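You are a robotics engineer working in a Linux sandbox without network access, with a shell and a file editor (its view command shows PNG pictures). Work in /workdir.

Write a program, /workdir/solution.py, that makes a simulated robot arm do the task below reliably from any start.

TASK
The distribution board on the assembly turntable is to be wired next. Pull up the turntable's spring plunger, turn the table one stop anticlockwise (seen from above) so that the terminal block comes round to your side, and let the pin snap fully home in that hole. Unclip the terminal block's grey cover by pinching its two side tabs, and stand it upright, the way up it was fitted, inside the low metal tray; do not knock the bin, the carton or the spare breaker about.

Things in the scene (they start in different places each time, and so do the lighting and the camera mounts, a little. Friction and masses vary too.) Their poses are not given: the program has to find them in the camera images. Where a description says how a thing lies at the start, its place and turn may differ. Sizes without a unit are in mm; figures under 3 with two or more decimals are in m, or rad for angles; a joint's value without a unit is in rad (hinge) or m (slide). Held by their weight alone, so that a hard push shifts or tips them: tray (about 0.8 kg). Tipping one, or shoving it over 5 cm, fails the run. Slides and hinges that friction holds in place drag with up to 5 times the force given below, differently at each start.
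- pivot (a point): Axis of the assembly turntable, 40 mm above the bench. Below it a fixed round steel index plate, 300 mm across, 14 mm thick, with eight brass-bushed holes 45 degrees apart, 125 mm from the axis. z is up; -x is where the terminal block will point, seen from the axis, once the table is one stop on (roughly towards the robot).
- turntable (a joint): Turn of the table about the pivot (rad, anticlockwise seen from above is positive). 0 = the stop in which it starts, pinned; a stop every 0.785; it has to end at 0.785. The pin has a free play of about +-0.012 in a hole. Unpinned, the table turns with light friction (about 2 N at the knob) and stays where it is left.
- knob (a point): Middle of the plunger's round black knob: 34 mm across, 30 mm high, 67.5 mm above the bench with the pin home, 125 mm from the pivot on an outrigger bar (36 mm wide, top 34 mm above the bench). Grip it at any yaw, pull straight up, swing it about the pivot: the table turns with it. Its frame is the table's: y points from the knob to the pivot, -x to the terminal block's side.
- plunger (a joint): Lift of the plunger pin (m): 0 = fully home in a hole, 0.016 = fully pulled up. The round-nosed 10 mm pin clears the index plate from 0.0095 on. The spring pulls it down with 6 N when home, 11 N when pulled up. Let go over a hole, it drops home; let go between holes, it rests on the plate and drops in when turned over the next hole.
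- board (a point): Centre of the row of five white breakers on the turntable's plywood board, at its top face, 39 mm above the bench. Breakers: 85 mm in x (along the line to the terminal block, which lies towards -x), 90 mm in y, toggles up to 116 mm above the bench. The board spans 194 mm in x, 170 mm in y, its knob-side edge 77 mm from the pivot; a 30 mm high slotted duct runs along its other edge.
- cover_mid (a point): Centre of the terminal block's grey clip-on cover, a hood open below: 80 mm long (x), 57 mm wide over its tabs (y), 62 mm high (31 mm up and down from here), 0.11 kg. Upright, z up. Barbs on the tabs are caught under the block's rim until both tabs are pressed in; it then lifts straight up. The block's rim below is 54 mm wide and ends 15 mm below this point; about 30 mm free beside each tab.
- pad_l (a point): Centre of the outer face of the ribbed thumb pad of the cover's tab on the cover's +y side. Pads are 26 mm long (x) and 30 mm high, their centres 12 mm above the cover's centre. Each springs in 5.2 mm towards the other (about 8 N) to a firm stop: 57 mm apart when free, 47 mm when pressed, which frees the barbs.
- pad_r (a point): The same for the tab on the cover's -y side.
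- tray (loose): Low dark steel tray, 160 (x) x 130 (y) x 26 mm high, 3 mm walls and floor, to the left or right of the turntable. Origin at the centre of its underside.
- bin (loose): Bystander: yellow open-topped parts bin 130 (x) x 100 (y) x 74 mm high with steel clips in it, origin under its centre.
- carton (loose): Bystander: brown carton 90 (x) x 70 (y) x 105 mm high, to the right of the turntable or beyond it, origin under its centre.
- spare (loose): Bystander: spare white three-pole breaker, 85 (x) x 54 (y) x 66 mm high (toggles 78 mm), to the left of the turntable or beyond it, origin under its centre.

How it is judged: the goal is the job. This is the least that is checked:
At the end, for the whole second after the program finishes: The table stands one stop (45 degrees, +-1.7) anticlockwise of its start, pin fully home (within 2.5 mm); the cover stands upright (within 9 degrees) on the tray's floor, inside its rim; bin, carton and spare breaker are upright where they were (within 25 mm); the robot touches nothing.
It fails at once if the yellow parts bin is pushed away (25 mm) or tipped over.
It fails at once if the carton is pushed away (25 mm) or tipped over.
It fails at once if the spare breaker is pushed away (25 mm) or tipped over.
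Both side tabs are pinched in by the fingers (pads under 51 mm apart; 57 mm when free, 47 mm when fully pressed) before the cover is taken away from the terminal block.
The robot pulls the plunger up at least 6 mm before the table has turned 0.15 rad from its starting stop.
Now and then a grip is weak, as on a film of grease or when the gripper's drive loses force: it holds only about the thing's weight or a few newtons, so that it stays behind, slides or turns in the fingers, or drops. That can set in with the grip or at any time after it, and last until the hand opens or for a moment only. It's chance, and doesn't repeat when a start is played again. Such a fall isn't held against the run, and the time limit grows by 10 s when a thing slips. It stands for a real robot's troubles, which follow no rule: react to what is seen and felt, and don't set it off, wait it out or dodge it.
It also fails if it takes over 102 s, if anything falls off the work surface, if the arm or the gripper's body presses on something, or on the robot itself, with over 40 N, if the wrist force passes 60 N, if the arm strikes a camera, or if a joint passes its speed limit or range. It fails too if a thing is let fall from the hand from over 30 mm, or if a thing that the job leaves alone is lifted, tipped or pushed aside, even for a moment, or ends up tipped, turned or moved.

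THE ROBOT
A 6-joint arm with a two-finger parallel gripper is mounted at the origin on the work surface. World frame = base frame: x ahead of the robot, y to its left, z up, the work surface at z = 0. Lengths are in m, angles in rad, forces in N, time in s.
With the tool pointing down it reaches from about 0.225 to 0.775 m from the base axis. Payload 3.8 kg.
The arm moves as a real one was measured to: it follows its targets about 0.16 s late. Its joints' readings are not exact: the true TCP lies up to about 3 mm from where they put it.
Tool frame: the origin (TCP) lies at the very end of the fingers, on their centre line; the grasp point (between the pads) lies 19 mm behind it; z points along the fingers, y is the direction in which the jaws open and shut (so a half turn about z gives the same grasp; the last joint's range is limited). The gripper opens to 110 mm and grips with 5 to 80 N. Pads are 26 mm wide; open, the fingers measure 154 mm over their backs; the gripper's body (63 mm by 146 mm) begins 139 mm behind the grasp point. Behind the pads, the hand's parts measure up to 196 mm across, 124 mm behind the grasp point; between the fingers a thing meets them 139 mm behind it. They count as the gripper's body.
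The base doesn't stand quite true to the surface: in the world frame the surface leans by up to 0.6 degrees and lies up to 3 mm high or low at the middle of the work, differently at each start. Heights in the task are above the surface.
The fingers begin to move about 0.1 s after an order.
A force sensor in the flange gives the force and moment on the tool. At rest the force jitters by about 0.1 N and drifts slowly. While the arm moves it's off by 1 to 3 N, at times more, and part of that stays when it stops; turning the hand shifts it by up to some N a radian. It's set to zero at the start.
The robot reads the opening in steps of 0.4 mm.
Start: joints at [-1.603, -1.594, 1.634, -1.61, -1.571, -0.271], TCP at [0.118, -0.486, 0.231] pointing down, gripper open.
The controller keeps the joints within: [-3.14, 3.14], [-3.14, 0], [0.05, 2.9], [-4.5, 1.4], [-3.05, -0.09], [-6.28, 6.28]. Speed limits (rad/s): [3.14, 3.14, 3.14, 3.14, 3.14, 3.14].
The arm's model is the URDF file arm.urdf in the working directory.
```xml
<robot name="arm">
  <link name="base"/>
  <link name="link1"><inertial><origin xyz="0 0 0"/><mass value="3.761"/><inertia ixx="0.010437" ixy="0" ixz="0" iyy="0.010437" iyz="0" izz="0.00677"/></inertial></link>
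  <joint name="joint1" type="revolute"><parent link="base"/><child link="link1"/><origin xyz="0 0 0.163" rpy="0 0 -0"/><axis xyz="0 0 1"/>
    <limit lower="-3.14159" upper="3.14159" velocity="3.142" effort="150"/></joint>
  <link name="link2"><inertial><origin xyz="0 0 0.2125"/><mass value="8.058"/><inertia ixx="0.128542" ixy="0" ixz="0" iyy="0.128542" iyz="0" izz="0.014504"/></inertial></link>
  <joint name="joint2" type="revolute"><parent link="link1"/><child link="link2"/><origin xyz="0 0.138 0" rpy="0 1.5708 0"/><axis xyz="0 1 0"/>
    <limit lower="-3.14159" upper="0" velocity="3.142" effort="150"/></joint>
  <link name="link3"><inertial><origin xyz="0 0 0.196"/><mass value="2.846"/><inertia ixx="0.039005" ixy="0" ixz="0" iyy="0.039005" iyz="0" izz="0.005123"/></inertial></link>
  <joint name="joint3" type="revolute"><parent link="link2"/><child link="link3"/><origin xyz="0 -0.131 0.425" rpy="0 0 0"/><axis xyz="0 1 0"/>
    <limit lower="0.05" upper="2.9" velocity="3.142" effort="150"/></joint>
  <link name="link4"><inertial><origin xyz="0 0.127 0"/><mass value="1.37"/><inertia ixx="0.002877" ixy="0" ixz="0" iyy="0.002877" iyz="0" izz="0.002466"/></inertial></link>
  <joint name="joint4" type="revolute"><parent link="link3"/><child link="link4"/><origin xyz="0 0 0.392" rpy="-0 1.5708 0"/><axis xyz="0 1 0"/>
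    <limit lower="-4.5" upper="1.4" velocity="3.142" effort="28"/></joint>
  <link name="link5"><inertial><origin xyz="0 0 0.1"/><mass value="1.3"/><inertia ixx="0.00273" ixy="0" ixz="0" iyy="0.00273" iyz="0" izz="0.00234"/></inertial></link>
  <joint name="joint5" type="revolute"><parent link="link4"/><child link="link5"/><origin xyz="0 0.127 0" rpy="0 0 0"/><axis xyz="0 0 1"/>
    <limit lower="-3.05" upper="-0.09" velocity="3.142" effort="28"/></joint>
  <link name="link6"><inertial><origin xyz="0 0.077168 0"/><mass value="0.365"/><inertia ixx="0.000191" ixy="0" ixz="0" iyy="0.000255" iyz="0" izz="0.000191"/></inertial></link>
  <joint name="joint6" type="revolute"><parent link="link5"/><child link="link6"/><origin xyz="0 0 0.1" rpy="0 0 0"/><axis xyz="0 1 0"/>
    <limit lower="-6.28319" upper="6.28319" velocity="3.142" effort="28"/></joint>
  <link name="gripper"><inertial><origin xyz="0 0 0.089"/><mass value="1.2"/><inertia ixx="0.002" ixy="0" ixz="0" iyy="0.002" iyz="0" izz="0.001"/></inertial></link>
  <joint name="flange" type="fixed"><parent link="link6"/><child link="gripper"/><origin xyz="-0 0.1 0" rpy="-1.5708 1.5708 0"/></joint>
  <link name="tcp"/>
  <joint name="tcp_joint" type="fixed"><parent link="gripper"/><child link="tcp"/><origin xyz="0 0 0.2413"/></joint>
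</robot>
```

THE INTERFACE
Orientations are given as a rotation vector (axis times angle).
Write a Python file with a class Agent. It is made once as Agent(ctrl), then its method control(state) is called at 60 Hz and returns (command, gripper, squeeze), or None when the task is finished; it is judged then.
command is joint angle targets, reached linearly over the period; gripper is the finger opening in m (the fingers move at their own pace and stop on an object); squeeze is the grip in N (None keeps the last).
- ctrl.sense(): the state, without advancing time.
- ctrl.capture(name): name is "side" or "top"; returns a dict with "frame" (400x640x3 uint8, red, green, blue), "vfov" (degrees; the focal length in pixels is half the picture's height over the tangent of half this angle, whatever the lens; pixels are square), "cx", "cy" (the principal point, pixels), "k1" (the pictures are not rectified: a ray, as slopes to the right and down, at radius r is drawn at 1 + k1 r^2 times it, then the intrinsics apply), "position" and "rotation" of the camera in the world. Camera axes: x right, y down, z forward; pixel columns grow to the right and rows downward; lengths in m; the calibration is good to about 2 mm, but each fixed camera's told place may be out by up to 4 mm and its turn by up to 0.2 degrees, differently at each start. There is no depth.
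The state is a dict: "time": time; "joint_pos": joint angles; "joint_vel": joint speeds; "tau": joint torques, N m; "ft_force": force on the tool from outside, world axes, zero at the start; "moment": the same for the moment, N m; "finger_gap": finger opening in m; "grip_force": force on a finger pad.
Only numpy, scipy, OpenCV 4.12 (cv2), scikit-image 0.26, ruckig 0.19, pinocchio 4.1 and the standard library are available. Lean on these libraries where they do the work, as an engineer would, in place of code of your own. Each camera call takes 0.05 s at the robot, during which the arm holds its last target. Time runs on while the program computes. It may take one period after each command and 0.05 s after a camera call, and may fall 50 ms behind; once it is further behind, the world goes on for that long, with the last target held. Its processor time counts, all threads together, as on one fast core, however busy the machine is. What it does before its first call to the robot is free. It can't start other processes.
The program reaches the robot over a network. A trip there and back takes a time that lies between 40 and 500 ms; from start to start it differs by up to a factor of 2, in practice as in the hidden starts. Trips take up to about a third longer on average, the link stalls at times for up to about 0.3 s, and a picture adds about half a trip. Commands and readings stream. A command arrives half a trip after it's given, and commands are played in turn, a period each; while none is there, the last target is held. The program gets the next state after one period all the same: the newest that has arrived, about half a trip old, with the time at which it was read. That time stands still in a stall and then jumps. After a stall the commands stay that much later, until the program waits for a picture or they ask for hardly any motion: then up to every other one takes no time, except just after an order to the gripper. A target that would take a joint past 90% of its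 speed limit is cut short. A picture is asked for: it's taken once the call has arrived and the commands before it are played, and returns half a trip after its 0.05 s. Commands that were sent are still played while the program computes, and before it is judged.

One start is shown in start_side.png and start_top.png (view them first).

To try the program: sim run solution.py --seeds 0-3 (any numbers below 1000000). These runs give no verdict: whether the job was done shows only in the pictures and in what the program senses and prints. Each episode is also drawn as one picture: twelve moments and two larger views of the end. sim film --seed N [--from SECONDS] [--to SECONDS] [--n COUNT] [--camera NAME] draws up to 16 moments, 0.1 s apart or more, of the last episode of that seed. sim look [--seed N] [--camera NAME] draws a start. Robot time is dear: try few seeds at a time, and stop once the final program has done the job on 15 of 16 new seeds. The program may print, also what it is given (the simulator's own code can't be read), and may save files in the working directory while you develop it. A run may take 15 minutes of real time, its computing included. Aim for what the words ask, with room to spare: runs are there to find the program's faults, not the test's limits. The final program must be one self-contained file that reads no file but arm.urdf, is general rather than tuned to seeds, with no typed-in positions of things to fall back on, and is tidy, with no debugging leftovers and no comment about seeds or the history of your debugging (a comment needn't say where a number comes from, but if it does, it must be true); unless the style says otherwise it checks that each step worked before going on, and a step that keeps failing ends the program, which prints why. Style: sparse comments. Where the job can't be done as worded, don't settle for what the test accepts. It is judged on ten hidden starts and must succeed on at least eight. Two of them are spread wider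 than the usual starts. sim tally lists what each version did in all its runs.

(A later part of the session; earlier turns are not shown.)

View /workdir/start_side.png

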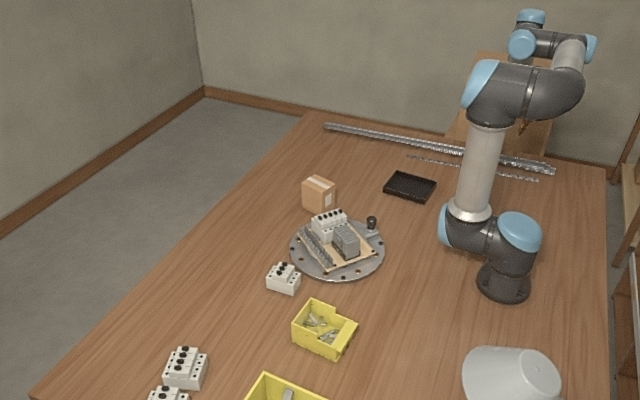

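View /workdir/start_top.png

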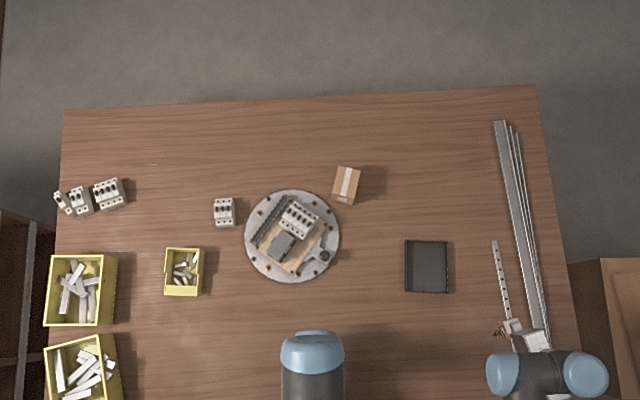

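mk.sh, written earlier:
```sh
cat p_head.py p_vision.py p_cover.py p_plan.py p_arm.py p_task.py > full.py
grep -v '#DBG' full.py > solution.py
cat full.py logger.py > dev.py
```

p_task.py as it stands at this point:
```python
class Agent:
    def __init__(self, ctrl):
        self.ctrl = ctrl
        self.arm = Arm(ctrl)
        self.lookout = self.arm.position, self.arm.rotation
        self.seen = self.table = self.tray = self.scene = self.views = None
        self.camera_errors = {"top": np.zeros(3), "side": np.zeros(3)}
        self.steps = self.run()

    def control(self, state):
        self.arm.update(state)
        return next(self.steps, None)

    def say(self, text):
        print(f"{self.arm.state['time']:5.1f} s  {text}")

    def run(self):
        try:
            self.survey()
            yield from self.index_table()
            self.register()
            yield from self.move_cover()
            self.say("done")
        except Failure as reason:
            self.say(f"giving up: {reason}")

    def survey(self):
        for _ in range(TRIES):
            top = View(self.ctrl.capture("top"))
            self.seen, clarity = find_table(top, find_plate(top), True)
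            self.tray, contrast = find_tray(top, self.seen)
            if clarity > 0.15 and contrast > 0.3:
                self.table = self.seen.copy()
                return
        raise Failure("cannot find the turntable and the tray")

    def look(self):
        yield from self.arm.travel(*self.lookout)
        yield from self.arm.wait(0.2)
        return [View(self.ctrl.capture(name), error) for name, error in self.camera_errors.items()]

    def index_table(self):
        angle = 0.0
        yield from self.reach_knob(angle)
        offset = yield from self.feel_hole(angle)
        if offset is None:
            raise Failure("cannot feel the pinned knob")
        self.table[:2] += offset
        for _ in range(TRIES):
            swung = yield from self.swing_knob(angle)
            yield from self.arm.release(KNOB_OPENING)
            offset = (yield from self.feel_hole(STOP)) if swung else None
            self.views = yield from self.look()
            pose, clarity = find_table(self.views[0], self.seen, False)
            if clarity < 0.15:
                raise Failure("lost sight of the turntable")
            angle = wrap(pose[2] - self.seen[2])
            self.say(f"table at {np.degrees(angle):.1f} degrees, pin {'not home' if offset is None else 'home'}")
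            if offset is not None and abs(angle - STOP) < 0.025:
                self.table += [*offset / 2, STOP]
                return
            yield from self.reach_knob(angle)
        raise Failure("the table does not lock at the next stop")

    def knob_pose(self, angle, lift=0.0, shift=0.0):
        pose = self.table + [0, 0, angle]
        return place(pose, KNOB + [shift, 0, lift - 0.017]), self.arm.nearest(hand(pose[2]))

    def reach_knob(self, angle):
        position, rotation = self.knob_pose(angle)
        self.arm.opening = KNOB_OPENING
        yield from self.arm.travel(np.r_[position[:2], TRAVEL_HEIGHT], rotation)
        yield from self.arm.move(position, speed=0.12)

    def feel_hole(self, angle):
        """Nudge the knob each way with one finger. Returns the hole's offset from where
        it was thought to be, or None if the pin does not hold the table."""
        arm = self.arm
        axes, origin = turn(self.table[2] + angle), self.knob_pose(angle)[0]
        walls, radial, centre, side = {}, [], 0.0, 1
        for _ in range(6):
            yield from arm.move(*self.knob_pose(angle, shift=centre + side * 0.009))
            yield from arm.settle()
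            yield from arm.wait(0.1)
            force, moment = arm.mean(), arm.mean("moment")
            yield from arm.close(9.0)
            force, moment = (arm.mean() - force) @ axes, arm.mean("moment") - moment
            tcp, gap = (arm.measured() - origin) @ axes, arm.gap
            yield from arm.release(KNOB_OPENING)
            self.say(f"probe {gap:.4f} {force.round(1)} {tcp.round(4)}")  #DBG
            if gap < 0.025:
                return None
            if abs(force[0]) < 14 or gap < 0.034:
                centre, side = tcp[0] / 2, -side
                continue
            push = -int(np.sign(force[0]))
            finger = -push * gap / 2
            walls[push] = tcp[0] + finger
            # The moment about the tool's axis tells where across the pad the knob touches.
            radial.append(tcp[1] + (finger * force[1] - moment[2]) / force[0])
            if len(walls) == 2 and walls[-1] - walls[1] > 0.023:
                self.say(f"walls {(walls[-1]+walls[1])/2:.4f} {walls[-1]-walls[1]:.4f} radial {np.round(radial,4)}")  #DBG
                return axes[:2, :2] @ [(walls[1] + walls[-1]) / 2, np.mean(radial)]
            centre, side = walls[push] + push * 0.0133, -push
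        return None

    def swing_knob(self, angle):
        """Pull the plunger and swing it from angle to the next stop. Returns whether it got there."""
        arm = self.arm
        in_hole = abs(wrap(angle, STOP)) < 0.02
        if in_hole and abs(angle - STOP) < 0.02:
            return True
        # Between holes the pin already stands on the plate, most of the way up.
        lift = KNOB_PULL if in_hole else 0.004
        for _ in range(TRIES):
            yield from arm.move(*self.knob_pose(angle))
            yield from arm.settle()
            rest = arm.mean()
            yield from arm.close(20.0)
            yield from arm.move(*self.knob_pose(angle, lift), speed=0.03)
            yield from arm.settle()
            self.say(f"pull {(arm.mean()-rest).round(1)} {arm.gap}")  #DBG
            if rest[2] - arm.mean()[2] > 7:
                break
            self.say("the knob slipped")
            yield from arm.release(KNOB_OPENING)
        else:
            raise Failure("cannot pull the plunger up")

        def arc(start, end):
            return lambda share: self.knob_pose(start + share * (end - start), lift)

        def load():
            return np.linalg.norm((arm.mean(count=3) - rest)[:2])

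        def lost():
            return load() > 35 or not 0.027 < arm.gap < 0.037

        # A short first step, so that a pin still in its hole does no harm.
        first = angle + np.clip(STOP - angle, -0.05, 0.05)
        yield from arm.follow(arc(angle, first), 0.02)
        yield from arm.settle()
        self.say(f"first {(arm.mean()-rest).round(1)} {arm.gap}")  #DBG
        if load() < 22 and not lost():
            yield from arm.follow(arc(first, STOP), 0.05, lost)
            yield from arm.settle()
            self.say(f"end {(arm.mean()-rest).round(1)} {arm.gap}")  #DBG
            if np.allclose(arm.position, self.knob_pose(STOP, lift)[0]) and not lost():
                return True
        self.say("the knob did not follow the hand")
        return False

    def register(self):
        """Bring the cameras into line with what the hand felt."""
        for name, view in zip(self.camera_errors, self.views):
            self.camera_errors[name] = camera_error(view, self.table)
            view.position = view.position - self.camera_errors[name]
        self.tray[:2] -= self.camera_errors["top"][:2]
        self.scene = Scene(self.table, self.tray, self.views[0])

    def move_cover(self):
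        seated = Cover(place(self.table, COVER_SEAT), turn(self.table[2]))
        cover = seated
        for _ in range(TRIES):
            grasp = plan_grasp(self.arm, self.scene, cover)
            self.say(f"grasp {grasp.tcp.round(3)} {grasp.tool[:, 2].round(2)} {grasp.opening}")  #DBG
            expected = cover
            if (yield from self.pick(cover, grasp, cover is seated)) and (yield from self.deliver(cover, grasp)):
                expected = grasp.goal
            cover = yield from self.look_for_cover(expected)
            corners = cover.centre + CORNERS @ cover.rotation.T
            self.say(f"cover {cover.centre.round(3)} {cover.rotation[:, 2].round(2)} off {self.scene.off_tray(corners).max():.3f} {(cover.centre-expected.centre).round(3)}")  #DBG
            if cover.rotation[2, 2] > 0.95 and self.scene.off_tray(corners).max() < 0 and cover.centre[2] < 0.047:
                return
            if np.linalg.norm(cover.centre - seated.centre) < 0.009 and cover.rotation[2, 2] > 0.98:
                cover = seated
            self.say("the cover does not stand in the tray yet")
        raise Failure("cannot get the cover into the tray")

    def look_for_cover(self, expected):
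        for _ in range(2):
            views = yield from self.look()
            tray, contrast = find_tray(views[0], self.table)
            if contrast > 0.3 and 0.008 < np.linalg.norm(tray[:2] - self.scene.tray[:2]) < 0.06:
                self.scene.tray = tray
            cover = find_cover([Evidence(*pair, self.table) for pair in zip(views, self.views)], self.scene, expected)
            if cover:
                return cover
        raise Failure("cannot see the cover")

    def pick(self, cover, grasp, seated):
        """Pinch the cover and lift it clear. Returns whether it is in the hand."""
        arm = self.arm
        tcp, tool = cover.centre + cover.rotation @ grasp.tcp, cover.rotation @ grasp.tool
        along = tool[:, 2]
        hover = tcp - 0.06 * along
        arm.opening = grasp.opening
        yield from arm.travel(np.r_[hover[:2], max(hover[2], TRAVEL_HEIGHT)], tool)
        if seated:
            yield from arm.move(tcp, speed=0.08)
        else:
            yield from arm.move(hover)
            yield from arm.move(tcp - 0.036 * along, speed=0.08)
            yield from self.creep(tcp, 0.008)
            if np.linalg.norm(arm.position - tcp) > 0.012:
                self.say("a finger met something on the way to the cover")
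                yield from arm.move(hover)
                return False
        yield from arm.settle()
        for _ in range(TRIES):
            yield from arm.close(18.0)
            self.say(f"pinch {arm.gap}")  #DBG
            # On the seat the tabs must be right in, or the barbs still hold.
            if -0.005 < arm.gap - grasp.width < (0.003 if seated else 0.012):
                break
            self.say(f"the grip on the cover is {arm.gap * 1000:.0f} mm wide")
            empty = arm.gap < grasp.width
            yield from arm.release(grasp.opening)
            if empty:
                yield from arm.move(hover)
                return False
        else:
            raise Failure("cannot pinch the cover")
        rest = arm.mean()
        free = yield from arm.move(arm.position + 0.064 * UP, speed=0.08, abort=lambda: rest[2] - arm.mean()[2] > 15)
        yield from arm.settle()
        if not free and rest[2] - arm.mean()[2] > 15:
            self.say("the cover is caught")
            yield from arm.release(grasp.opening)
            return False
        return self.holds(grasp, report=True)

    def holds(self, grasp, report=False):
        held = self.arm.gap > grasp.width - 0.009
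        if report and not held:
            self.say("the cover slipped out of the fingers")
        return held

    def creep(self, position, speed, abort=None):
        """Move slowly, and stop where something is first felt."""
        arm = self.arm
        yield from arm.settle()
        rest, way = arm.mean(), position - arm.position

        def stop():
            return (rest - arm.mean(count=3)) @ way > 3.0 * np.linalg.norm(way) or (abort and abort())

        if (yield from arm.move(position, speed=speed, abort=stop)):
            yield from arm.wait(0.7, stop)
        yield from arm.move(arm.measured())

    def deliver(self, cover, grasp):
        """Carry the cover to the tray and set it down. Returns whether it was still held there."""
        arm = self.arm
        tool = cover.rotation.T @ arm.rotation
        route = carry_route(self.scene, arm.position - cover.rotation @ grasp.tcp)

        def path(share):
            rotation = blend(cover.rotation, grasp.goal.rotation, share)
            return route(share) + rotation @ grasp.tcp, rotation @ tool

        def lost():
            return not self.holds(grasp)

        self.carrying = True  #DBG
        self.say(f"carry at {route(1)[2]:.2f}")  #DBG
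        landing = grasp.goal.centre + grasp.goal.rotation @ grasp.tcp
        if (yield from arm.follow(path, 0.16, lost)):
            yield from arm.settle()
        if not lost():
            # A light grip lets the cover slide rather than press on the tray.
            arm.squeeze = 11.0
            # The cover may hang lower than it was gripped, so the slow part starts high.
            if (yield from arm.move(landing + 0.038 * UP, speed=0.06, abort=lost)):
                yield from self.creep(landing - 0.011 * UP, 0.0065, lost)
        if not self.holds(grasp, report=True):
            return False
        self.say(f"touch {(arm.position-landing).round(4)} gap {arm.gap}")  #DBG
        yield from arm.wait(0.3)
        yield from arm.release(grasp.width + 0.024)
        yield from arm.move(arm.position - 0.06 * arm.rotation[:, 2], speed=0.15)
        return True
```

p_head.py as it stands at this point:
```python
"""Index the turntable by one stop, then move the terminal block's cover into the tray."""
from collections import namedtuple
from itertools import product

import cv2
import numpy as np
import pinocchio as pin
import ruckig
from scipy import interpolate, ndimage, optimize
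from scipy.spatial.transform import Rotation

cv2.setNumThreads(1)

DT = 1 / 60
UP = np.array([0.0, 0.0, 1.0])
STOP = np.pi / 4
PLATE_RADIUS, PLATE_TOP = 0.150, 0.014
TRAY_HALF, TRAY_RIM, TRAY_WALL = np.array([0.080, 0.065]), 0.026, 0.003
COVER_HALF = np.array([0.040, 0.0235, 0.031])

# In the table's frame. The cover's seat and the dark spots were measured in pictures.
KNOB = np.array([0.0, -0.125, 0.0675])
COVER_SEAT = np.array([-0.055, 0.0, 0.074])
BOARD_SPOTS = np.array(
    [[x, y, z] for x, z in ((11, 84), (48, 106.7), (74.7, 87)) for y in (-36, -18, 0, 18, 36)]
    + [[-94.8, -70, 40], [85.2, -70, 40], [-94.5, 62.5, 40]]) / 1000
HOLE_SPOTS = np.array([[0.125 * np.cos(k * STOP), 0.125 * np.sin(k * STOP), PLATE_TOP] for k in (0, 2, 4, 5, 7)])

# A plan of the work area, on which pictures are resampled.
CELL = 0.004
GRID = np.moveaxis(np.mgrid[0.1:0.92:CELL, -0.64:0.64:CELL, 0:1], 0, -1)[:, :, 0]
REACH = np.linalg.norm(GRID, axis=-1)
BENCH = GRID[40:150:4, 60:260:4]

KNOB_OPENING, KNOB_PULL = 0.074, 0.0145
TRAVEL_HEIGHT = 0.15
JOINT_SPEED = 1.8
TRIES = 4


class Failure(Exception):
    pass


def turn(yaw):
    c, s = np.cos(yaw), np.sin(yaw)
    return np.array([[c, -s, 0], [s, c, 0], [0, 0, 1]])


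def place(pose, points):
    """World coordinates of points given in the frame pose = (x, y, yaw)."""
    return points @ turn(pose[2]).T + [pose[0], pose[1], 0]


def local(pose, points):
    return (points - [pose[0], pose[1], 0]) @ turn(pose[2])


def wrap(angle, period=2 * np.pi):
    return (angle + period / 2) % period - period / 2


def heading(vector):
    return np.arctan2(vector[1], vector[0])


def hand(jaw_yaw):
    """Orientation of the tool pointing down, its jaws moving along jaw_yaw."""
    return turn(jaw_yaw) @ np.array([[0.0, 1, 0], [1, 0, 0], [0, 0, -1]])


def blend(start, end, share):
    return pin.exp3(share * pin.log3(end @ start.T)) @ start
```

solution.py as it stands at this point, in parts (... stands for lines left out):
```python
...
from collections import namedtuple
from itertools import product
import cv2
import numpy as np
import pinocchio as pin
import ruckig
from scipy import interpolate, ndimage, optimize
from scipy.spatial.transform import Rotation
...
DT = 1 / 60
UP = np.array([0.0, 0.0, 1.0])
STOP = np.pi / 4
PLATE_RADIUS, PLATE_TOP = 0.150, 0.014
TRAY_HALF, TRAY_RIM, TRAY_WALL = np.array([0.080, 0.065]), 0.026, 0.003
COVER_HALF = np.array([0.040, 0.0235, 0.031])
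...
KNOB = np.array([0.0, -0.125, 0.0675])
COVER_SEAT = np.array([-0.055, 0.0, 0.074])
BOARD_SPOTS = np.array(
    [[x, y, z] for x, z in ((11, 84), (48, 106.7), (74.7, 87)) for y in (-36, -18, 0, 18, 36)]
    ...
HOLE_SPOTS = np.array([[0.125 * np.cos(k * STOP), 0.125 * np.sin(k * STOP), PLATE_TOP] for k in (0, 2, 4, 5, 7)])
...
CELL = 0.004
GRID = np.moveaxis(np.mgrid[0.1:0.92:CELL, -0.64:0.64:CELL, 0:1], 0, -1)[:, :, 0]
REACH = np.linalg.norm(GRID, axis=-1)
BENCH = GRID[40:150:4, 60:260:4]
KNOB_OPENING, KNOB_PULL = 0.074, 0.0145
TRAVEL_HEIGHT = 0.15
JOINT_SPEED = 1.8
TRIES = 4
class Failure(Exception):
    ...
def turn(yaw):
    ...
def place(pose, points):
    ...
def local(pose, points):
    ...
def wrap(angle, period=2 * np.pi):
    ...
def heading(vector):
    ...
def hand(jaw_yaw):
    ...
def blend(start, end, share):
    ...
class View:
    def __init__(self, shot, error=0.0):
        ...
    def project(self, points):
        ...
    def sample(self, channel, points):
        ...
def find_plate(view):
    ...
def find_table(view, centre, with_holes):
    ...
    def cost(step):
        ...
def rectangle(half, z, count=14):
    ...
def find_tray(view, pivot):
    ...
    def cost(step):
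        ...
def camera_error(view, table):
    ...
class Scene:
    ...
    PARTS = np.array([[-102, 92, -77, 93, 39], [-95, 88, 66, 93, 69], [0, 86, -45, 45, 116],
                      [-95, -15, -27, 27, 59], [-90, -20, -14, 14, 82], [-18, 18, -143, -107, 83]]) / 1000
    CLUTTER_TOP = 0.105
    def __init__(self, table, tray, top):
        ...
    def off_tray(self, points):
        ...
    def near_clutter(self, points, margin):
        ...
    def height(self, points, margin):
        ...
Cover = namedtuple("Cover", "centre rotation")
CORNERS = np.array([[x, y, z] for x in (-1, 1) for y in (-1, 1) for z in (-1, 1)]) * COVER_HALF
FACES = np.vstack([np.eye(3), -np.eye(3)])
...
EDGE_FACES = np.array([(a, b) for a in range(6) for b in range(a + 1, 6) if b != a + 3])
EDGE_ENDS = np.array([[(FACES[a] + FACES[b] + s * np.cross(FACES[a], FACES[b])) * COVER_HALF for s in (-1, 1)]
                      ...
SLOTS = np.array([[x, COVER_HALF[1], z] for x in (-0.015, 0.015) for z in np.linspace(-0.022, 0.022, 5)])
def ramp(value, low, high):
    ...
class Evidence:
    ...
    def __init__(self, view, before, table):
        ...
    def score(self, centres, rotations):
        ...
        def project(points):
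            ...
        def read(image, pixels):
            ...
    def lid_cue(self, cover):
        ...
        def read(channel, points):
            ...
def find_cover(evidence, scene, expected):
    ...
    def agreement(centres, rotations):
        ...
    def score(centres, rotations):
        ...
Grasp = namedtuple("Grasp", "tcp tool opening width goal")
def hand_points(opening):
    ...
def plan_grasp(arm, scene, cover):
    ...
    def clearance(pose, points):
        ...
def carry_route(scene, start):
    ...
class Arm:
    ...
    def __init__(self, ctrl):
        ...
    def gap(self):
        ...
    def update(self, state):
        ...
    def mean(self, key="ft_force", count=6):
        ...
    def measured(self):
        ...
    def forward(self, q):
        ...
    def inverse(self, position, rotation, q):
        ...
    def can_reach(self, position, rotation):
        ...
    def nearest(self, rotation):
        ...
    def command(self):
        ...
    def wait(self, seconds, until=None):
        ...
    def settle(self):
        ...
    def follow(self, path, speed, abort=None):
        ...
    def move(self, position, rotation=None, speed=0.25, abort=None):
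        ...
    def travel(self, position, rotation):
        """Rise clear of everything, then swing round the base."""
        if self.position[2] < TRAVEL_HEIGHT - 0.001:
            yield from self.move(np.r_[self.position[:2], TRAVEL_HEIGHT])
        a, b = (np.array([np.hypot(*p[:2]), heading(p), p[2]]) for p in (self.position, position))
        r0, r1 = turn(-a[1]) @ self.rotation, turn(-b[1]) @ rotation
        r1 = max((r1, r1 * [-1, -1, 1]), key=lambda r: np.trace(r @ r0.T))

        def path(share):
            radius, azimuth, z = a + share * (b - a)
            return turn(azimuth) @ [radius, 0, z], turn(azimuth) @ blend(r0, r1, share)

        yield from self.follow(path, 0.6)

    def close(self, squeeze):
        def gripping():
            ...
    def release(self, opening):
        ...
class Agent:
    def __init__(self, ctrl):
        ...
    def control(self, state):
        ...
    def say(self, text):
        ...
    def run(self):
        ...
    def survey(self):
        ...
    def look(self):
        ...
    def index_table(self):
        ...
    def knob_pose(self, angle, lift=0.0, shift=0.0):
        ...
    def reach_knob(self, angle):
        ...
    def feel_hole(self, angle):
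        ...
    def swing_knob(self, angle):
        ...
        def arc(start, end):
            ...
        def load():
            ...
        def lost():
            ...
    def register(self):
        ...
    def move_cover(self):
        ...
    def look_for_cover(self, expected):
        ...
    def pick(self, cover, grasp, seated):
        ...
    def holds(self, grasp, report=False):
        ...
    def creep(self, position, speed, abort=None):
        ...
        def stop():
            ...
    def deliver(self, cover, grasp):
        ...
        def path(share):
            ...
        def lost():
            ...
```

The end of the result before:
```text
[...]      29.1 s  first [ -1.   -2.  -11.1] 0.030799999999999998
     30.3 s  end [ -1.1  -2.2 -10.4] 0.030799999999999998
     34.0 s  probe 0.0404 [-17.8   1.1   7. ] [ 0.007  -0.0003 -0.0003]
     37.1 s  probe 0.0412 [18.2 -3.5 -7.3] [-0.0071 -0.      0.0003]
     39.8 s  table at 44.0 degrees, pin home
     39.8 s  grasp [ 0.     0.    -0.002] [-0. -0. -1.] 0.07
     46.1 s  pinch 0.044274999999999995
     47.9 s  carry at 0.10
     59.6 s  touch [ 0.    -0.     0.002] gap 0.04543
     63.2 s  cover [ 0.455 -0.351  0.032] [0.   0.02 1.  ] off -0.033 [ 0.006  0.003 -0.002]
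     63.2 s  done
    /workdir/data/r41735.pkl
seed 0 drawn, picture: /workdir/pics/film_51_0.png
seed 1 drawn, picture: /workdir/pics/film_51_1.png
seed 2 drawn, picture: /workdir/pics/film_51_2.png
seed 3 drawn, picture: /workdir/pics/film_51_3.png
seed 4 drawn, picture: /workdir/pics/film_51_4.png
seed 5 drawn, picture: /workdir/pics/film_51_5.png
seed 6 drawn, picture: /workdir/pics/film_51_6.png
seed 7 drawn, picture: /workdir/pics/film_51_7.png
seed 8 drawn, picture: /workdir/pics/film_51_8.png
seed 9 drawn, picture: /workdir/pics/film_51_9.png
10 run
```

```bash
cd /workdir; cat > t4.py <<'E'
import pickle,glob
from full import *
P=[];Q=[]
xs=np.arange(-110,5,.5)
for n in glob.glob('sets/a/r*.pkl'):
    log,shots,v=pickle.load(open(n,'rb'))
    for k in (0,1):
        w=View(shots[k][2]);T=find_table(w,v['seen'],False)[0]
        pts=place(T,np.stack(np.broadcast_arrays(xs[:,None],np.arange(-12,13,4)[None],105),-1)/1e3)
        P.append([w.sample(w.log,pts).mean(1),w.sample(w.redness,pts).mean(1)])
    w=View(shots[-2][2]);T=find_table(w,v['seen'],False)[0]
    pts=place(T,np.stack(np.broadcast_arrays(xs[:,None],np.array([-21,21])[None],55),-1)/1e3);Q.append(w.sample(w.log,pts).mean(1))
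P=np.mean(P,0);Q=np.mean(Q,0)
for x,a,b,c in list(zip(xs,*P,Q))[::3]:
    if x<-82 or x>-25: print(x,a.round(2),b.round(3),c.round(2))
E
python t4.py
python - <<'E'
s=open('p_task.py').read()
s=s.replace('''            yield from self.arm.release(KNOB_OPENING)
            offset = (yield from self.feel_hole(STOP)) if swung else None''','''            yield from self.arm.release(NARROW_OPENING if swung else KNOB_OPENING)
            offset = (yield from self.feel_hole(STOP, NARROW_OPENING)) if swung else None''')
s=s.replace("self.feel_hole(angle)","self.feel_hole(angle, KNOB_OPENING)").replace("def feel_hole(self, angle):","def feel_hole(self, angle, opening):")
s=s.replace('''arm.gap
            yield from arm.release(KNOB_OPENING)''','''arm.gap
            yield from arm.release(opening)''')
s=s.replace("abs(angle - STOP) < 0.025","abs(angle - STOP) < 0.03").replace("abs(wrap(angle, STOP)) < 0.02","abs(wrap(angle, STOP)) < 0.025").replace("in_hole and abs(angle - STOP) < 0.02:","in_hole and round(angle / STOP) == 1:")
s=s.replace('''        if (yield from arm.follow(path, 0.16, lost)):
            yield from arm.settle()
        if not lost():
''','''        if (yield from arm.follow(path, 0.16, lost)):
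            yield from arm.settle()
''').replace('''speed=0.06, abort=lost)):''','''speed=0.06, abort=lost)):''')
open('p_task.py','w').write(s)
s=open('p_head.py').read().replace("KNOB_OPENING, KNOB_PULL = 0.074, 0.0145","KNOB_OPENING, NARROW_OPENING, KNOB_PULL = 0.074, 0.062, 0.0145");open('p_head.py','w').write(s)
E
sh mk.sh
cat > touch.py <<'E'

_B=Agent
class Agent(_B):
    def top(s,angle):
        a=s.arm;p,r=s.knob_pose(angle);a.opening=0.0
        yield from a.travel(np.r_[p[:2],.15],r); yield from a.move(np.r_[p[:2],.098]); yield from s.creep(np.r_[p[:2],.07],.003)
        print('knob top at',a.position[2].round(4)); yield from a.move(np.r_[p[:2],.15])
    def run(s):
        s.survey(); yield from s.top(0); yield from s.index_table(); yield from s.top(0)
E
cat full.py touch.py > dev_touch.py; sim run dev_touch.py --seeds 12-13 | grep -E "seed|knob top|table|peaks"
cat > t5.py <<'E'
from full import *
rng=np.random.default_rng(1)
q0=np.array([-1.603,-1.594,1.634,-1.61,-1.571,-.271])
class C:
    def sense(s): return dict(joint_pos=q0,finger_gap=.1,time=0)
class S(Scene):
    def __init__(s,t,tr): s.table,s.tray=t,tr; s.to_clutter=np.ones(GRID.shape[:2])
bad=0;vm=0;lo=[];
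for i in range(120):
    r,az=rng.uniform(.43,.72),rng.uniform(-.35,.35);T=np.array([r*np.cos(az),r*np.sin(az),rng.uniform(-1.5,-.1)])
    while 1:
        tr=np.array([rng.uniform(.25,.6),rng.choice([-1,1])*rng.uniform(.2,.47),rng.uniform(-.6,.6)])
        if np.linalg.norm(tr[:2]-T[:2])>.27: break
    A=Agent(C());a=A.arm;A.table=T;Q=[]
    def g():
        yield from A.reach_knob(0); yield from a.follow(lambda s:A.knob_pose(s*STOP,.0145),.05); yield from a.travel(*A.lookout)
        T2=T+[0,0,STOP];sc=S(T2,tr);c=Cover(place(T2,COVER_SEAT),turn(T2[2]));gr=plan_grasp(a,sc,c)
        assert np.allclose(gr.tcp,[0,0,-.002]) and gr.opening==.07,gr
        p=c.centre+gr.tcp
        yield from a.travel(np.r_[p[:2],.15],c.rotation@gr.tool);yield from a.move(p);yield from a.move(p+.064*UP)
        ro=carry_route(sc,a.position-gr.tcp);tool=c.rotation.T@a.rotation
        yield from a.follow(lambda s:(ro(s)+gr.tcp,blend(c.rotation,gr.goal.rotation,s)@tool),.16)
        yield from a.move(gr.goal.centre);yield from a.travel(*A.lookout)
    try: Q=np.array([c[0] for c in g()]); vm=max(vm,abs(np.diff(Q,axis=0)).max()*60); lo+=[Q.min(0),Q.max(0)]
    except (Failure,AssertionError) as e: print(T.round(2),tr.round(2),e)
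print(vm,np.min(lo,0).round(2),np.max(lo,0).round(2))
E
python t5.py
```

```text
-110.0 4.93 0.066 4.66
-108.5 4.94 0.071 4.66
-107.0 4.92 0.077 4.74
-105.5 4.89 0.083 4.88
-104.0 4.86 0.088 5.01
-102.5 4.84 0.089 5.1
-101.0 4.83 0.086 5.12
-99.5 4.83 0.082 5.06
-98.0 4.84 0.076 4.94
-96.5 4.86 0.069 4.7
-95.0 4.88 0.061 4.38
-93.5 4.9 0.054 4.02
-92.0 4.91 0.046 3.72
-90.5 4.91 0.041 3.59
-89.0 4.89 0.036 3.58
-87.5 4.87 0.032 3.59
-86.0 4.86 0.028 3.58
-84.5 4.86 0.026 3.56
-83.0 4.85 0.024 3.55
-24.5 4.85 0.021 3.48
-23.0 4.85 0.021 3.47
-21.5 4.85 0.023 3.45
-20.0 4.85 0.024 3.44
-18.5 4.86 0.026 3.47
-17.0 4.86 0.029 3.63
-15.5 4.85 0.033 3.91
-14.0 4.82 0.038 4.18
-12.5 4.77 0.045 4.39
-11.0 4.71 0.052 4.57
-9.5 4.68 0.058 4.66
-8.0 4.69 0.061 4.7
-6.5 4.76 0.058 4.7
-5.0 4.89 0.051 4.72
-3.5 5.01 0.044 4.74
-2.0 5.11 0.038 4.77
-0.5 5.16 0.035 4.81
1.0 5.14 0.034 4.84
2.5 5.09 0.036 4.88
4.0 5.0 0.039 4.96
seed 12: ran (42.13 s, 0.1 s of it while the program computed)
  peaks (forces smoothed over 0.04 s; joint_speed as a share of its limit): {'wrist_N': 34.32, 'joint_speed': 0.51}
    knob top at 0.0832
     30.5 s  table at 44.3 degrees, pin home
    knob top at 0.0843
seed 13: ran (45.78 s, 0.12 s of it while the program computed)
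  peaks (forces smoothed over 0.04 s; joint_speed as a share of its limit): {'wrist_N': 33.42, 'joint_speed': 0.38}
    knob top at 0.0836
     33.2 s  table at 44.1 degrees, pin home
    knob top at 0.0833
seed 12 drawn, picture: /workdir/pics/film_53_12.png
seed 13 drawn, picture: /workdir/pics/film_53_13.png
2.971006885338392 [-1.73 -2.36  0.92 -2.14 -1.57 -4.92] [ 0.76 -0.88  2.42 -1.58 -1.57  1.32]
```

```bash
cd /workdir; python - <<'E'
s=open('p_arm.py').read()
s=s.replace('''        r1 = max((r1, r1 * [-1, -1, 1]), key=lambda r: np.trace(r @ r0.T))
''','''
        def winding(candidate):
            twist = pin.log3(r0.T @ candidate)
            return np.linalg.norm(twist) + 3 * max(0.0, abs(self.q[5] + twist[2]) - 3)

        r1 = min((r1, r1 * [-1, -1, 1]), key=winding)
''')
open('p_arm.py','w').write(s)
E
sed -i 's/yield from a.follow(lambda s:A.knob_pose/yield from a.move(*A.knob_pose(0,.0145)); &/' t5.py
sh mk.sh; python t5.py; awk 'length>120' solution.py; cat solution.py | sed -n '/^class Arm/,$p'
```

```bash
cd /workdir; python - <<'E'
import pickle,glob,cv2,numpy as np
o=[]
for n in sorted(glob.glob('data/r*.pkl'))[:12]:
    sh=pickle.load(open(n,'rb'))[1]
    a,b=[cv2.GaussianBlur(s[2]['frame'].astype(np.float32),(0,0),.7) for s in(sh[0],sh[-2])]
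    o.append((abs(a-b)*4).clip(0,255)[90:340,130:490].astype(np.uint8))
cv2.imwrite('/tmp/o.png',np.vstack([np.hstack(o[i:i+4]) for i in(0,4,8)])[...,::-1])
E
```

View /tmp/o.png

```text
1.7999332135904655 [-1.73 -2.36  0.92 -2.14 -1.57 -3.97] [ 0.76 -0.88  2.42 -1.58 -1.57  1.32]
            return cv2.remap(image, pixels.reshape(count, -1, 2), None, cv2.INTER_LINEAR).reshape(*pixels.shape[:-1], -1)
        return inside + edges + 120 * ramp(squareness, 0.25, 0.6) * read(view.darkness, slots).clip(-0.06, 0.06).mean((1, 2)) / 0.06
            rim = [read(self.shade, rectangle(COVER_HALF[:2] - inset, end * COVER_HALF[2])[0]) for inset in (0, 0.002, 0.004)]
        line = np.array([[x, np.sign(eye[1]) * COVER_HALF[1], 0.027] for x in (-0.008, 0, 0.008, -0.024, -0.03, 0.024, 0.03)])
        return -end * hollow * ramp(abs(eye[2]), 0.15, 0.5) + 0.3 * np.clip(slot, -0.1, 0.1) * ramp(abs(eye[1]), 0.25, 0.6)
        centres, turns = centres[parent] + 0.014 * noise[:, :3], Rotation.from_rotvec(0.3 * noise[:, 3:]) * turns[parent]
                if np.all(q > self.model.lowerPositionLimit + 0.05) and np.all(q < self.model.upperPositionLimit - 0.05):
class Arm:
    """Motion and gripper primitives: generators that yield one command a period."""

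    def __init__(self, ctrl):
        self.model = pin.buildModelFromUrdf("arm.urdf")
        self.data = self.model.createData()
        self.tcp = self.model.getFrameId("tcp")
        self.state = ctrl.sense()
        self.history = [self.state]
        self.q = np.array(self.state["joint_pos"])
        self.position, self.rotation = self.forward(self.q)
        self.opening, self.squeeze = self.gap, 20.0

    @property
    def gap(self):
        return self.state["finger_gap"]

    def update(self, state):
        if state["time"] > self.state["time"]:
            self.history.append(state)
        self.state = state

    def mean(self, key="ft_force", count=6):
        return np.mean([state[key] for state in self.history[-count:]], axis=0)

    def measured(self):
        return self.forward(np.asarray(self.state["joint_pos"]))[0]

    def forward(self, q):
        pin.framesForwardKinematics(self.model, self.data, q)
        frame = self.data.oMf[self.tcp]
        return frame.translation.copy(), frame.rotation.copy()

    def inverse(self, position, rotation, q):
        for _ in range(40):
            p, r = self.forward(q)
            error = np.r_[position - p, pin.log3(rotation @ r.T)]
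            if np.abs(error).max() < 1e-6:
                if np.all(q > self.model.lowerPositionLimit + 0.05) and np.all(q < self.model.upperPositionLimit - 0.05):
                    return q
                break
            jacobian = pin.computeFrameJacobian(self.model, self.data, q, self.tcp, pin.LOCAL_WORLD_ALIGNED)
            step = np.linalg.solve(jacobian, error)
            q = q + step * min(1, 0.4 / np.abs(step).max())
        raise Failure(f"the arm cannot reach {position.round(3)}")

    def can_reach(self, position, rotation):
        wrist = position - 0.34 * rotation[:, 2]
        if min(np.hypot(*wrist[:2]), np.hypot(*position[:2])) < 0.225:
            return False
        try:
            q = self.inverse(position, rotation, np.array([heading(wrist) - 0.3, -1.5, 1.8, -1.8, -1.57, 0.0]))
        except Failure:
            return False
        return q[2] > 0.3 and -2.75 < q[4] < -0.4

    def nearest(self, rotation):
        """Of the two hand orientations that give the same grasp, the one needing less turning."""
        return max((rotation, rotation * [-1, -1, 1]), key=lambda r: np.trace(r @ self.rotation.T))

    def command(self):
        return self.q, self.opening, self.squeeze

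    def wait(self, seconds, until=None):
        end = self.state["time"] + seconds
        while self.state["time"] < end and not (until and until()):
            yield self.command()

    def settle(self):
        yield from self.wait(1.5, lambda: np.abs(self.state["joint_pos"] - self.q).max() < 0.002
                             and np.abs(self.mean("joint_vel", 3)).max() < 0.01)

    def follow(self, path, speed, abort=None):
        """Track path(0..1) -> (position, rotation). Returns False if abort() cut it short."""
        shares = np.linspace(0, 1, 25)
        poses = [path(share) for share in shares]
        joints = [self.q]
        for pose in poses[1:]:
            joints.append(self.inverse(*pose, joints[-1]))
        length = np.linalg.norm(np.diff([pose[0] for pose in poses], axis=0), axis=1).sum()
        sweep = np.abs(np.diff(joints, axis=0)).max() / shares[1]
        goal, timing = ruckig.InputParameter(1), ruckig.Trajectory(1)
        goal.target_position = [1.0]
        goal.max_velocity = [1 / max(length / speed, sweep / JOINT_SPEED, 0.05)]
        goal.max_acceleration = [1 / max(length / 1.2, sweep / 4.0, 0.002)]
        goal.max_jerk = [10 * goal.max_acceleration[0]]
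        ruckig.Ruckig(1).calculate(goal, timing)
        pace, elapsed = 1.0, 0.0
        while elapsed < timing.duration and pace > 0:
            if pace < 1 or (abort and abort()):
                pace -= DT * 1.5 / speed
            elapsed += DT * max(pace, 0)
            self.position, self.rotation = path(timing.at_time(min(elapsed, timing.duration))[0][0])
            self.q = self.inverse(self.position, self.rotation, self.q)
            yield self.command()
        return pace == 1

    def move(self, position, rotation=None, speed=0.25, abort=None):
        p0, r0 = self.position, self.rotation
        r1 = r0 if rotation is None else rotation
        return (yield from self.follow(lambda s: (p0 + s * (position - p0), blend(r0, r1, s)), speed, abort))

    def travel(self, position, rotation):
        """Rise clear of everything, then swing round the base."""
        if self.position[2] < TRAVEL_HEIGHT - 0.001:
            yield from self.move(np.r_[self.position[:2], TRAVEL_HEIGHT])
        a, b = (np.array([np.hypot(*p[:2]), heading(p), p[2]]) for p in (self.position, position))
        r0, r1 = turn(-a[1]) @ self.rotation, turn(-b[1]) @ rotation

        def winding(candidate):
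            twist = pin.log3(r0.T @ candidate)
            return np.linalg.norm(twist) + 3 * max(0.0, abs(self.q[5] + twist[2]) - 3)

        r1 = min((r1, r1 * [-1, -1, 1]), key=winding)

        def path(share):
            radius, azimuth, z = a + share * (b - a)
            return turn(azimuth) @ [radius, 0, z], turn(azimuth) @ blend(r0, r1, share)

        yield from self.follow(path, 0.6)

    def close(self, squeeze):
        def gripping():
            recent = self.history[-8:]
            return (np.ptp([s["finger_gap"] for s in recent]) < 0.0005
                    and min(s["grip_force"] for s in recent) > 0.8 * squeeze)

        self.squeeze = squeeze
        while self.opening > 0.02 and not gripping():
            self.opening -= 0.1 * DT
            yield self.command()
        self.opening = 0.0
        yield from self.wait(1.5, gripping)

    def release(self, opening):
        self.opening, self.squeeze = opening, 15.0
        yield from self.wait(2.0, lambda: self.gap > opening - 0.006)


class Agent:
    def __init__(self, ctrl):
        self.ctrl = ctrl
        self.arm = Arm(ctrl)
        self.lookout = self.arm.position, self.arm.rotation
        self.seen = self.table = self.tray = self.scene = self.views = None
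        self.camera_errors = {"top": np.zeros(3), "side": np.zeros(3)}
        self.steps = self.run()

    def control(self, state):
        self.arm.update(state)
        return next(self.steps, None)

    def say(self, text):
        print(f"{self.arm.state['time']:5.1f} s  {text}")

    def run(self):
        try:
            self.survey()
            yield from self.index_table()
            self.register()
            yield from self.move_cover()
            self.say("done")
        except Failure as reason:
            self.say(f"giving up: {reason}")

    def survey(self):
        for _ in range(TRIES):
            top = View(self.ctrl.capture("top"))
            self.seen, clarity = find_table(top, find_plate(top), True)
            self.tray, contrast = find_tray(top, self.seen)
            if clarity > 0.15 and contrast > 0.3:
                self.table = self.seen.copy()
                return
        raise Failure("cannot find the turntable and the tray")

    def look(self):
        yield from self.arm.travel(*self.lookout)
        yield from self.arm.wait(0.2)
        return [View(self.ctrl.capture(name), error) for name, error in self.camera_errors.items()]

    def index_table(self):
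        angle = 0.0
        yield from self.reach_knob(angle)
        offset = yield from self.feel_hole(angle, KNOB_OPENING)
        if offset is None:
            raise Failure("cannot feel the pinned knob")
        self.table[:2] += offset
        for _ in range(TRIES):
            swung = yield from self.swing_knob(angle)
            yield from self.arm.release(NARROW_OPENING if swung else KNOB_OPENING)
            offset = (yield from self.feel_hole(STOP, NARROW_OPENING)) if swung else None
            self.views = yield from self.look()
            pose, clarity = find_table(self.views[0], self.seen, False)
            if clarity < 0.15:
                raise Failure("lost sight of the turntable")
            angle = wrap(pose[2] - self.seen[2])
            self.say(f"table at {np.degrees(angle):.1f} degrees, pin {'not home' if offset is None else 'home'}")
            if offset is not None and abs(angle - STOP) < 0.03:
                self.table += [*offset / 2, STOP]
                return
            yield from self.reach_knob(angle)
        raise Failure("the table does not lock at the next stop")

    def knob_pose(self, angle, lift=0.0, shift=0.0):
        pose = self.table + [0, 0, angle]
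        return place(pose, KNOB + [shift, 0, lift - 0.017]), self.arm.nearest(hand(pose[2]))

    def reach_knob(self, angle):
        position, rotation = self.knob_pose(angle)
        self.arm.opening = KNOB_OPENING
        yield from self.arm.travel(np.r_[position[:2], TRAVEL_HEIGHT], rotation)
        yield from self.arm.move(position, speed=0.12)

    def feel_hole(self, angle, opening):
        """Nudge the knob each way with one finger. Returns the hole's offset from where
        it was thought to be, or None if the pin does not hold the table."""
        arm = self.arm
        axes, origin = turn(self.table[2] + angle), self.knob_pose(angle)[0]
        walls, radial, centre, side = {}, [], 0.0, 1
        for _ in range(6):
            yield from arm.move(*self.knob_pose(angle, shift=centre + side * 0.009))
            yield from arm.settle()
            yield from arm.wait(0.1)
            force, moment = arm.mean(), arm.mean("moment")
            yield from arm.close(9.0)
            force, moment = (arm.mean() - force) @ axes, arm.mean("moment") - moment
            tcp, gap = (arm.measured() - origin) @ axes, arm.gap
            yield from arm.release(opening)
            if gap < 0.025:
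                return None
            if abs(force[0]) < 14 or gap < 0.034:
                centre, side = tcp[0] / 2, -side
                continue
            push = -int(np.sign(force[0]))
            finger = -push * gap / 2
            walls[push] = tcp[0] + finger
            # The moment about the tool's axis tells where across the pad the knob touches.
            radial.append(tcp[1] + (finger * force[1] - moment[2]) / force[0])
            if len(walls) == 2 and walls[-1] - walls[1] > 0.023:
                return axes[:2, :2] @ [(walls[1] + walls[-1]) / 2, np.mean(radial)]
            centre, side = walls[push] + push * 0.0133, -push
        return None

    def swing_knob(self, angle):
        """Pull the plunger and swing it from angle to the next stop. Returns whether it got there."""
        arm = self.arm
        in_hole = abs(wrap(angle, STOP)) < 0.025
        if in_hole and round(angle / STOP) == 1:
            return True
        # Between holes the pin already stands on the plate, most of the way up.
        lift = KNOB_PULL if in_hole else 0.004
        for _ in range(TRIES):
            yield from arm.move(*self.knob_pose(angle))
            yield from arm.settle()
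            rest = arm.mean()
            yield from arm.close(20.0)
            yield from arm.move(*self.knob_pose(angle, lift), speed=0.03)
            yield from arm.settle()
            if rest[2] - arm.mean()[2] > 7:
                break
            self.say("the knob slipped")
            yield from arm.release(KNOB_OPENING)
        else:
            raise Failure("cannot pull the plunger up")

        def arc(start, end):
            return lambda share: self.knob_pose(start + share * (end - start), lift)

        def load():
            return np.linalg.norm((arm.mean(count=3) - rest)[:2])

        def lost():
            return load() > 35 or not 0.027 < arm.gap < 0.037

        # A short first step, so that a pin still in its hole does no harm.
        first = angle + np.clip(STOP - angle, -0.05, 0.05)
        yield from arm.follow(arc(angle, first), 0.02)
        yield from arm.settle()
        if load() < 22 and not lost():
            yield from arm.follow(arc(first, STOP), 0.05, lost)
            yield from arm.settle()
            if np.allclose(arm.position, self.knob_pose(STOP, lift)[0]) and not lost():
                return True
        self.say("the knob did not follow the hand")
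        return False

    def register(self):
        """Bring the cameras into line with what the hand felt."""
        for name, view in zip(self.camera_errors, self.views):
            self.camera_errors[name] = camera_error(view, self.table)
            view.position = view.position - self.camera_errors[name]
        self.tray[:2] -= self.camera_errors["top"][:2]
        self.scene = Scene(self.table, self.tray, self.views[0])

    def move_cover(self):
        seated = Cover(place(self.table, COVER_SEAT), turn(self.table[2]))
        cover = seated
        for _ in range(TRIES):
            grasp = plan_grasp(self.arm, self.scene, cover)
            expected = cover
            if (yield from self.pick(cover, grasp, cover is seated)) and (yield from self.deliver(cover, grasp)):
                expected = grasp.goal
            cover = yield from self.look_for_cover(expected)
            corners = cover.centre + CORNERS @ cover.rotation.T
            if cover.rotation[2, 2] > 0.95 and self.scene.off_tray(corners).max() < 0 and cover.centre[2] < 0.047:
                return
            if np.linalg.norm(cover.centre - seated.centre) < 0.009 and cover.rotation[2, 2] > 0.98:
                cover = seated
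            self.say("the cover does not stand in the tray yet")
        raise Failure("cannot get the cover into the tray")

    def look_for_cover(self, expected):
        for _ in range(2):
            views = yield from self.look()
            tray, contrast = find_tray(views[0], self.table)
            if contrast > 0.3 and 0.008 < np.linalg.norm(tray[:2] - self.scene.tray[:2]) < 0.06:
                self.scene.tray = tray
            cover = find_cover([Evidence(*pair, self.table) for pair in zip(views, self.views)], self.scene, expected)
            if cover:
                return cover
        raise Failure("cannot see the cover")

    def pick(self, cover, grasp, seated):
        """Pinch the cover and lift it clear. Returns whether it is in the hand."""
        arm = self.arm
        tcp, tool = cover.centre + cover.rotation @ grasp.tcp, cover.rotation @ grasp.tool
        along = tool[:, 2]
        hover = tcp - 0.06 * along
        arm.opening = grasp.opening
        yield from arm.travel(np.r_[hover[:2], max(hover[2], TRAVEL_HEIGHT)], tool)
        if seated:
            yield from arm.move(tcp, speed=0.08)
        else:
            yield from arm.move(hover)
            yield from arm.move(tcp - 0.036 * along, speed=0.08)
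            yield from self.creep(tcp, 0.008)
            if np.linalg.norm(arm.position - tcp) > 0.012:
                self.say("a finger met something on the way to the cover")
                yield from arm.move(hover)
                return False
        yield from arm.settle()
        for _ in range(TRIES):
            yield from arm.close(18.0)
            # On the seat the tabs must be right in, or the barbs still hold.
            if -0.005 < arm.gap - grasp.width < (0.003 if seated else 0.012):
                break
            self.say(f"the grip on the cover is {arm.gap * 1000:.0f} mm wide")
            empty = arm.gap < grasp.width
            yield from arm.release(grasp.opening)
            if empty:
                yield from arm.move(hover)
                return False
        else:
            raise Failure("cannot pinch the cover")
        rest = arm.mean()
        free = yield from arm.move(arm.position + 0.064 * UP, speed=0.08, abort=lambda: rest[2] - arm.mean()[2] > 15)
        yield from arm.settle()
        if not free and rest[2] - arm.mean()[2] > 15:
            self.say("the cover is caught")
            yield from arm.release(grasp.opening)
            return False
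        return self.holds(grasp, report=True)

    def holds(self, grasp, report=False):
        held = self.arm.gap > grasp.width - 0.009
        if report and not held:
            self.say("the cover slipped out of the fingers")
        return held

    def creep(self, position, speed, abort=None):
        """Move slowly, and stop where something is first felt."""
        arm = self.arm
        yield from arm.settle()
        rest, way = arm.mean(), position - arm.position

        def stop():
            return (rest - arm.mean(count=3)) @ way > 3.0 * np.linalg.norm(way) or (abort and abort())

        if (yield from arm.move(position, speed=speed, abort=stop)):
            yield from arm.wait(0.7, stop)
        yield from arm.move(arm.measured())

    def deliver(self, cover, grasp):
        """Carry the cover to the tray and set it down. Returns whether it was still held there."""
        arm = self.arm
        tool = cover.rotation.T @ arm.rotation
        route = carry_route(self.scene, arm.position - cover.rotation @ grasp.tcp)

        def path(share):
            rotation = blend(cover.rotation, grasp.goal.rotation, share)
            return route(share) + rotation @ grasp.tcp, rotation @ tool

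        def lost():
            return not self.holds(grasp)

        landing = grasp.goal.centre + grasp.goal.rotation @ grasp.tcp
        if (yield from arm.follow(path, 0.16, lost)):
            yield from arm.settle()
            # A light grip lets the cover slide rather than press on the tray.
            arm.squeeze = 11.0
            # The cover may hang lower than it was gripped, so the slow part starts high.
            if (yield from arm.move(landing + 0.038 * UP, speed=0.06, abort=lost)):
                yield from self.creep(landing - 0.011 * UP, 0.0065, lost)
        if not self.holds(grasp, report=True):
            return False
        yield from arm.wait(0.3)
        yield from arm.release(grasp.width + 0.024)
        yield from arm.move(arm.position - 0.06 * arm.rotation[:, 2], speed=0.15)
        return True
```

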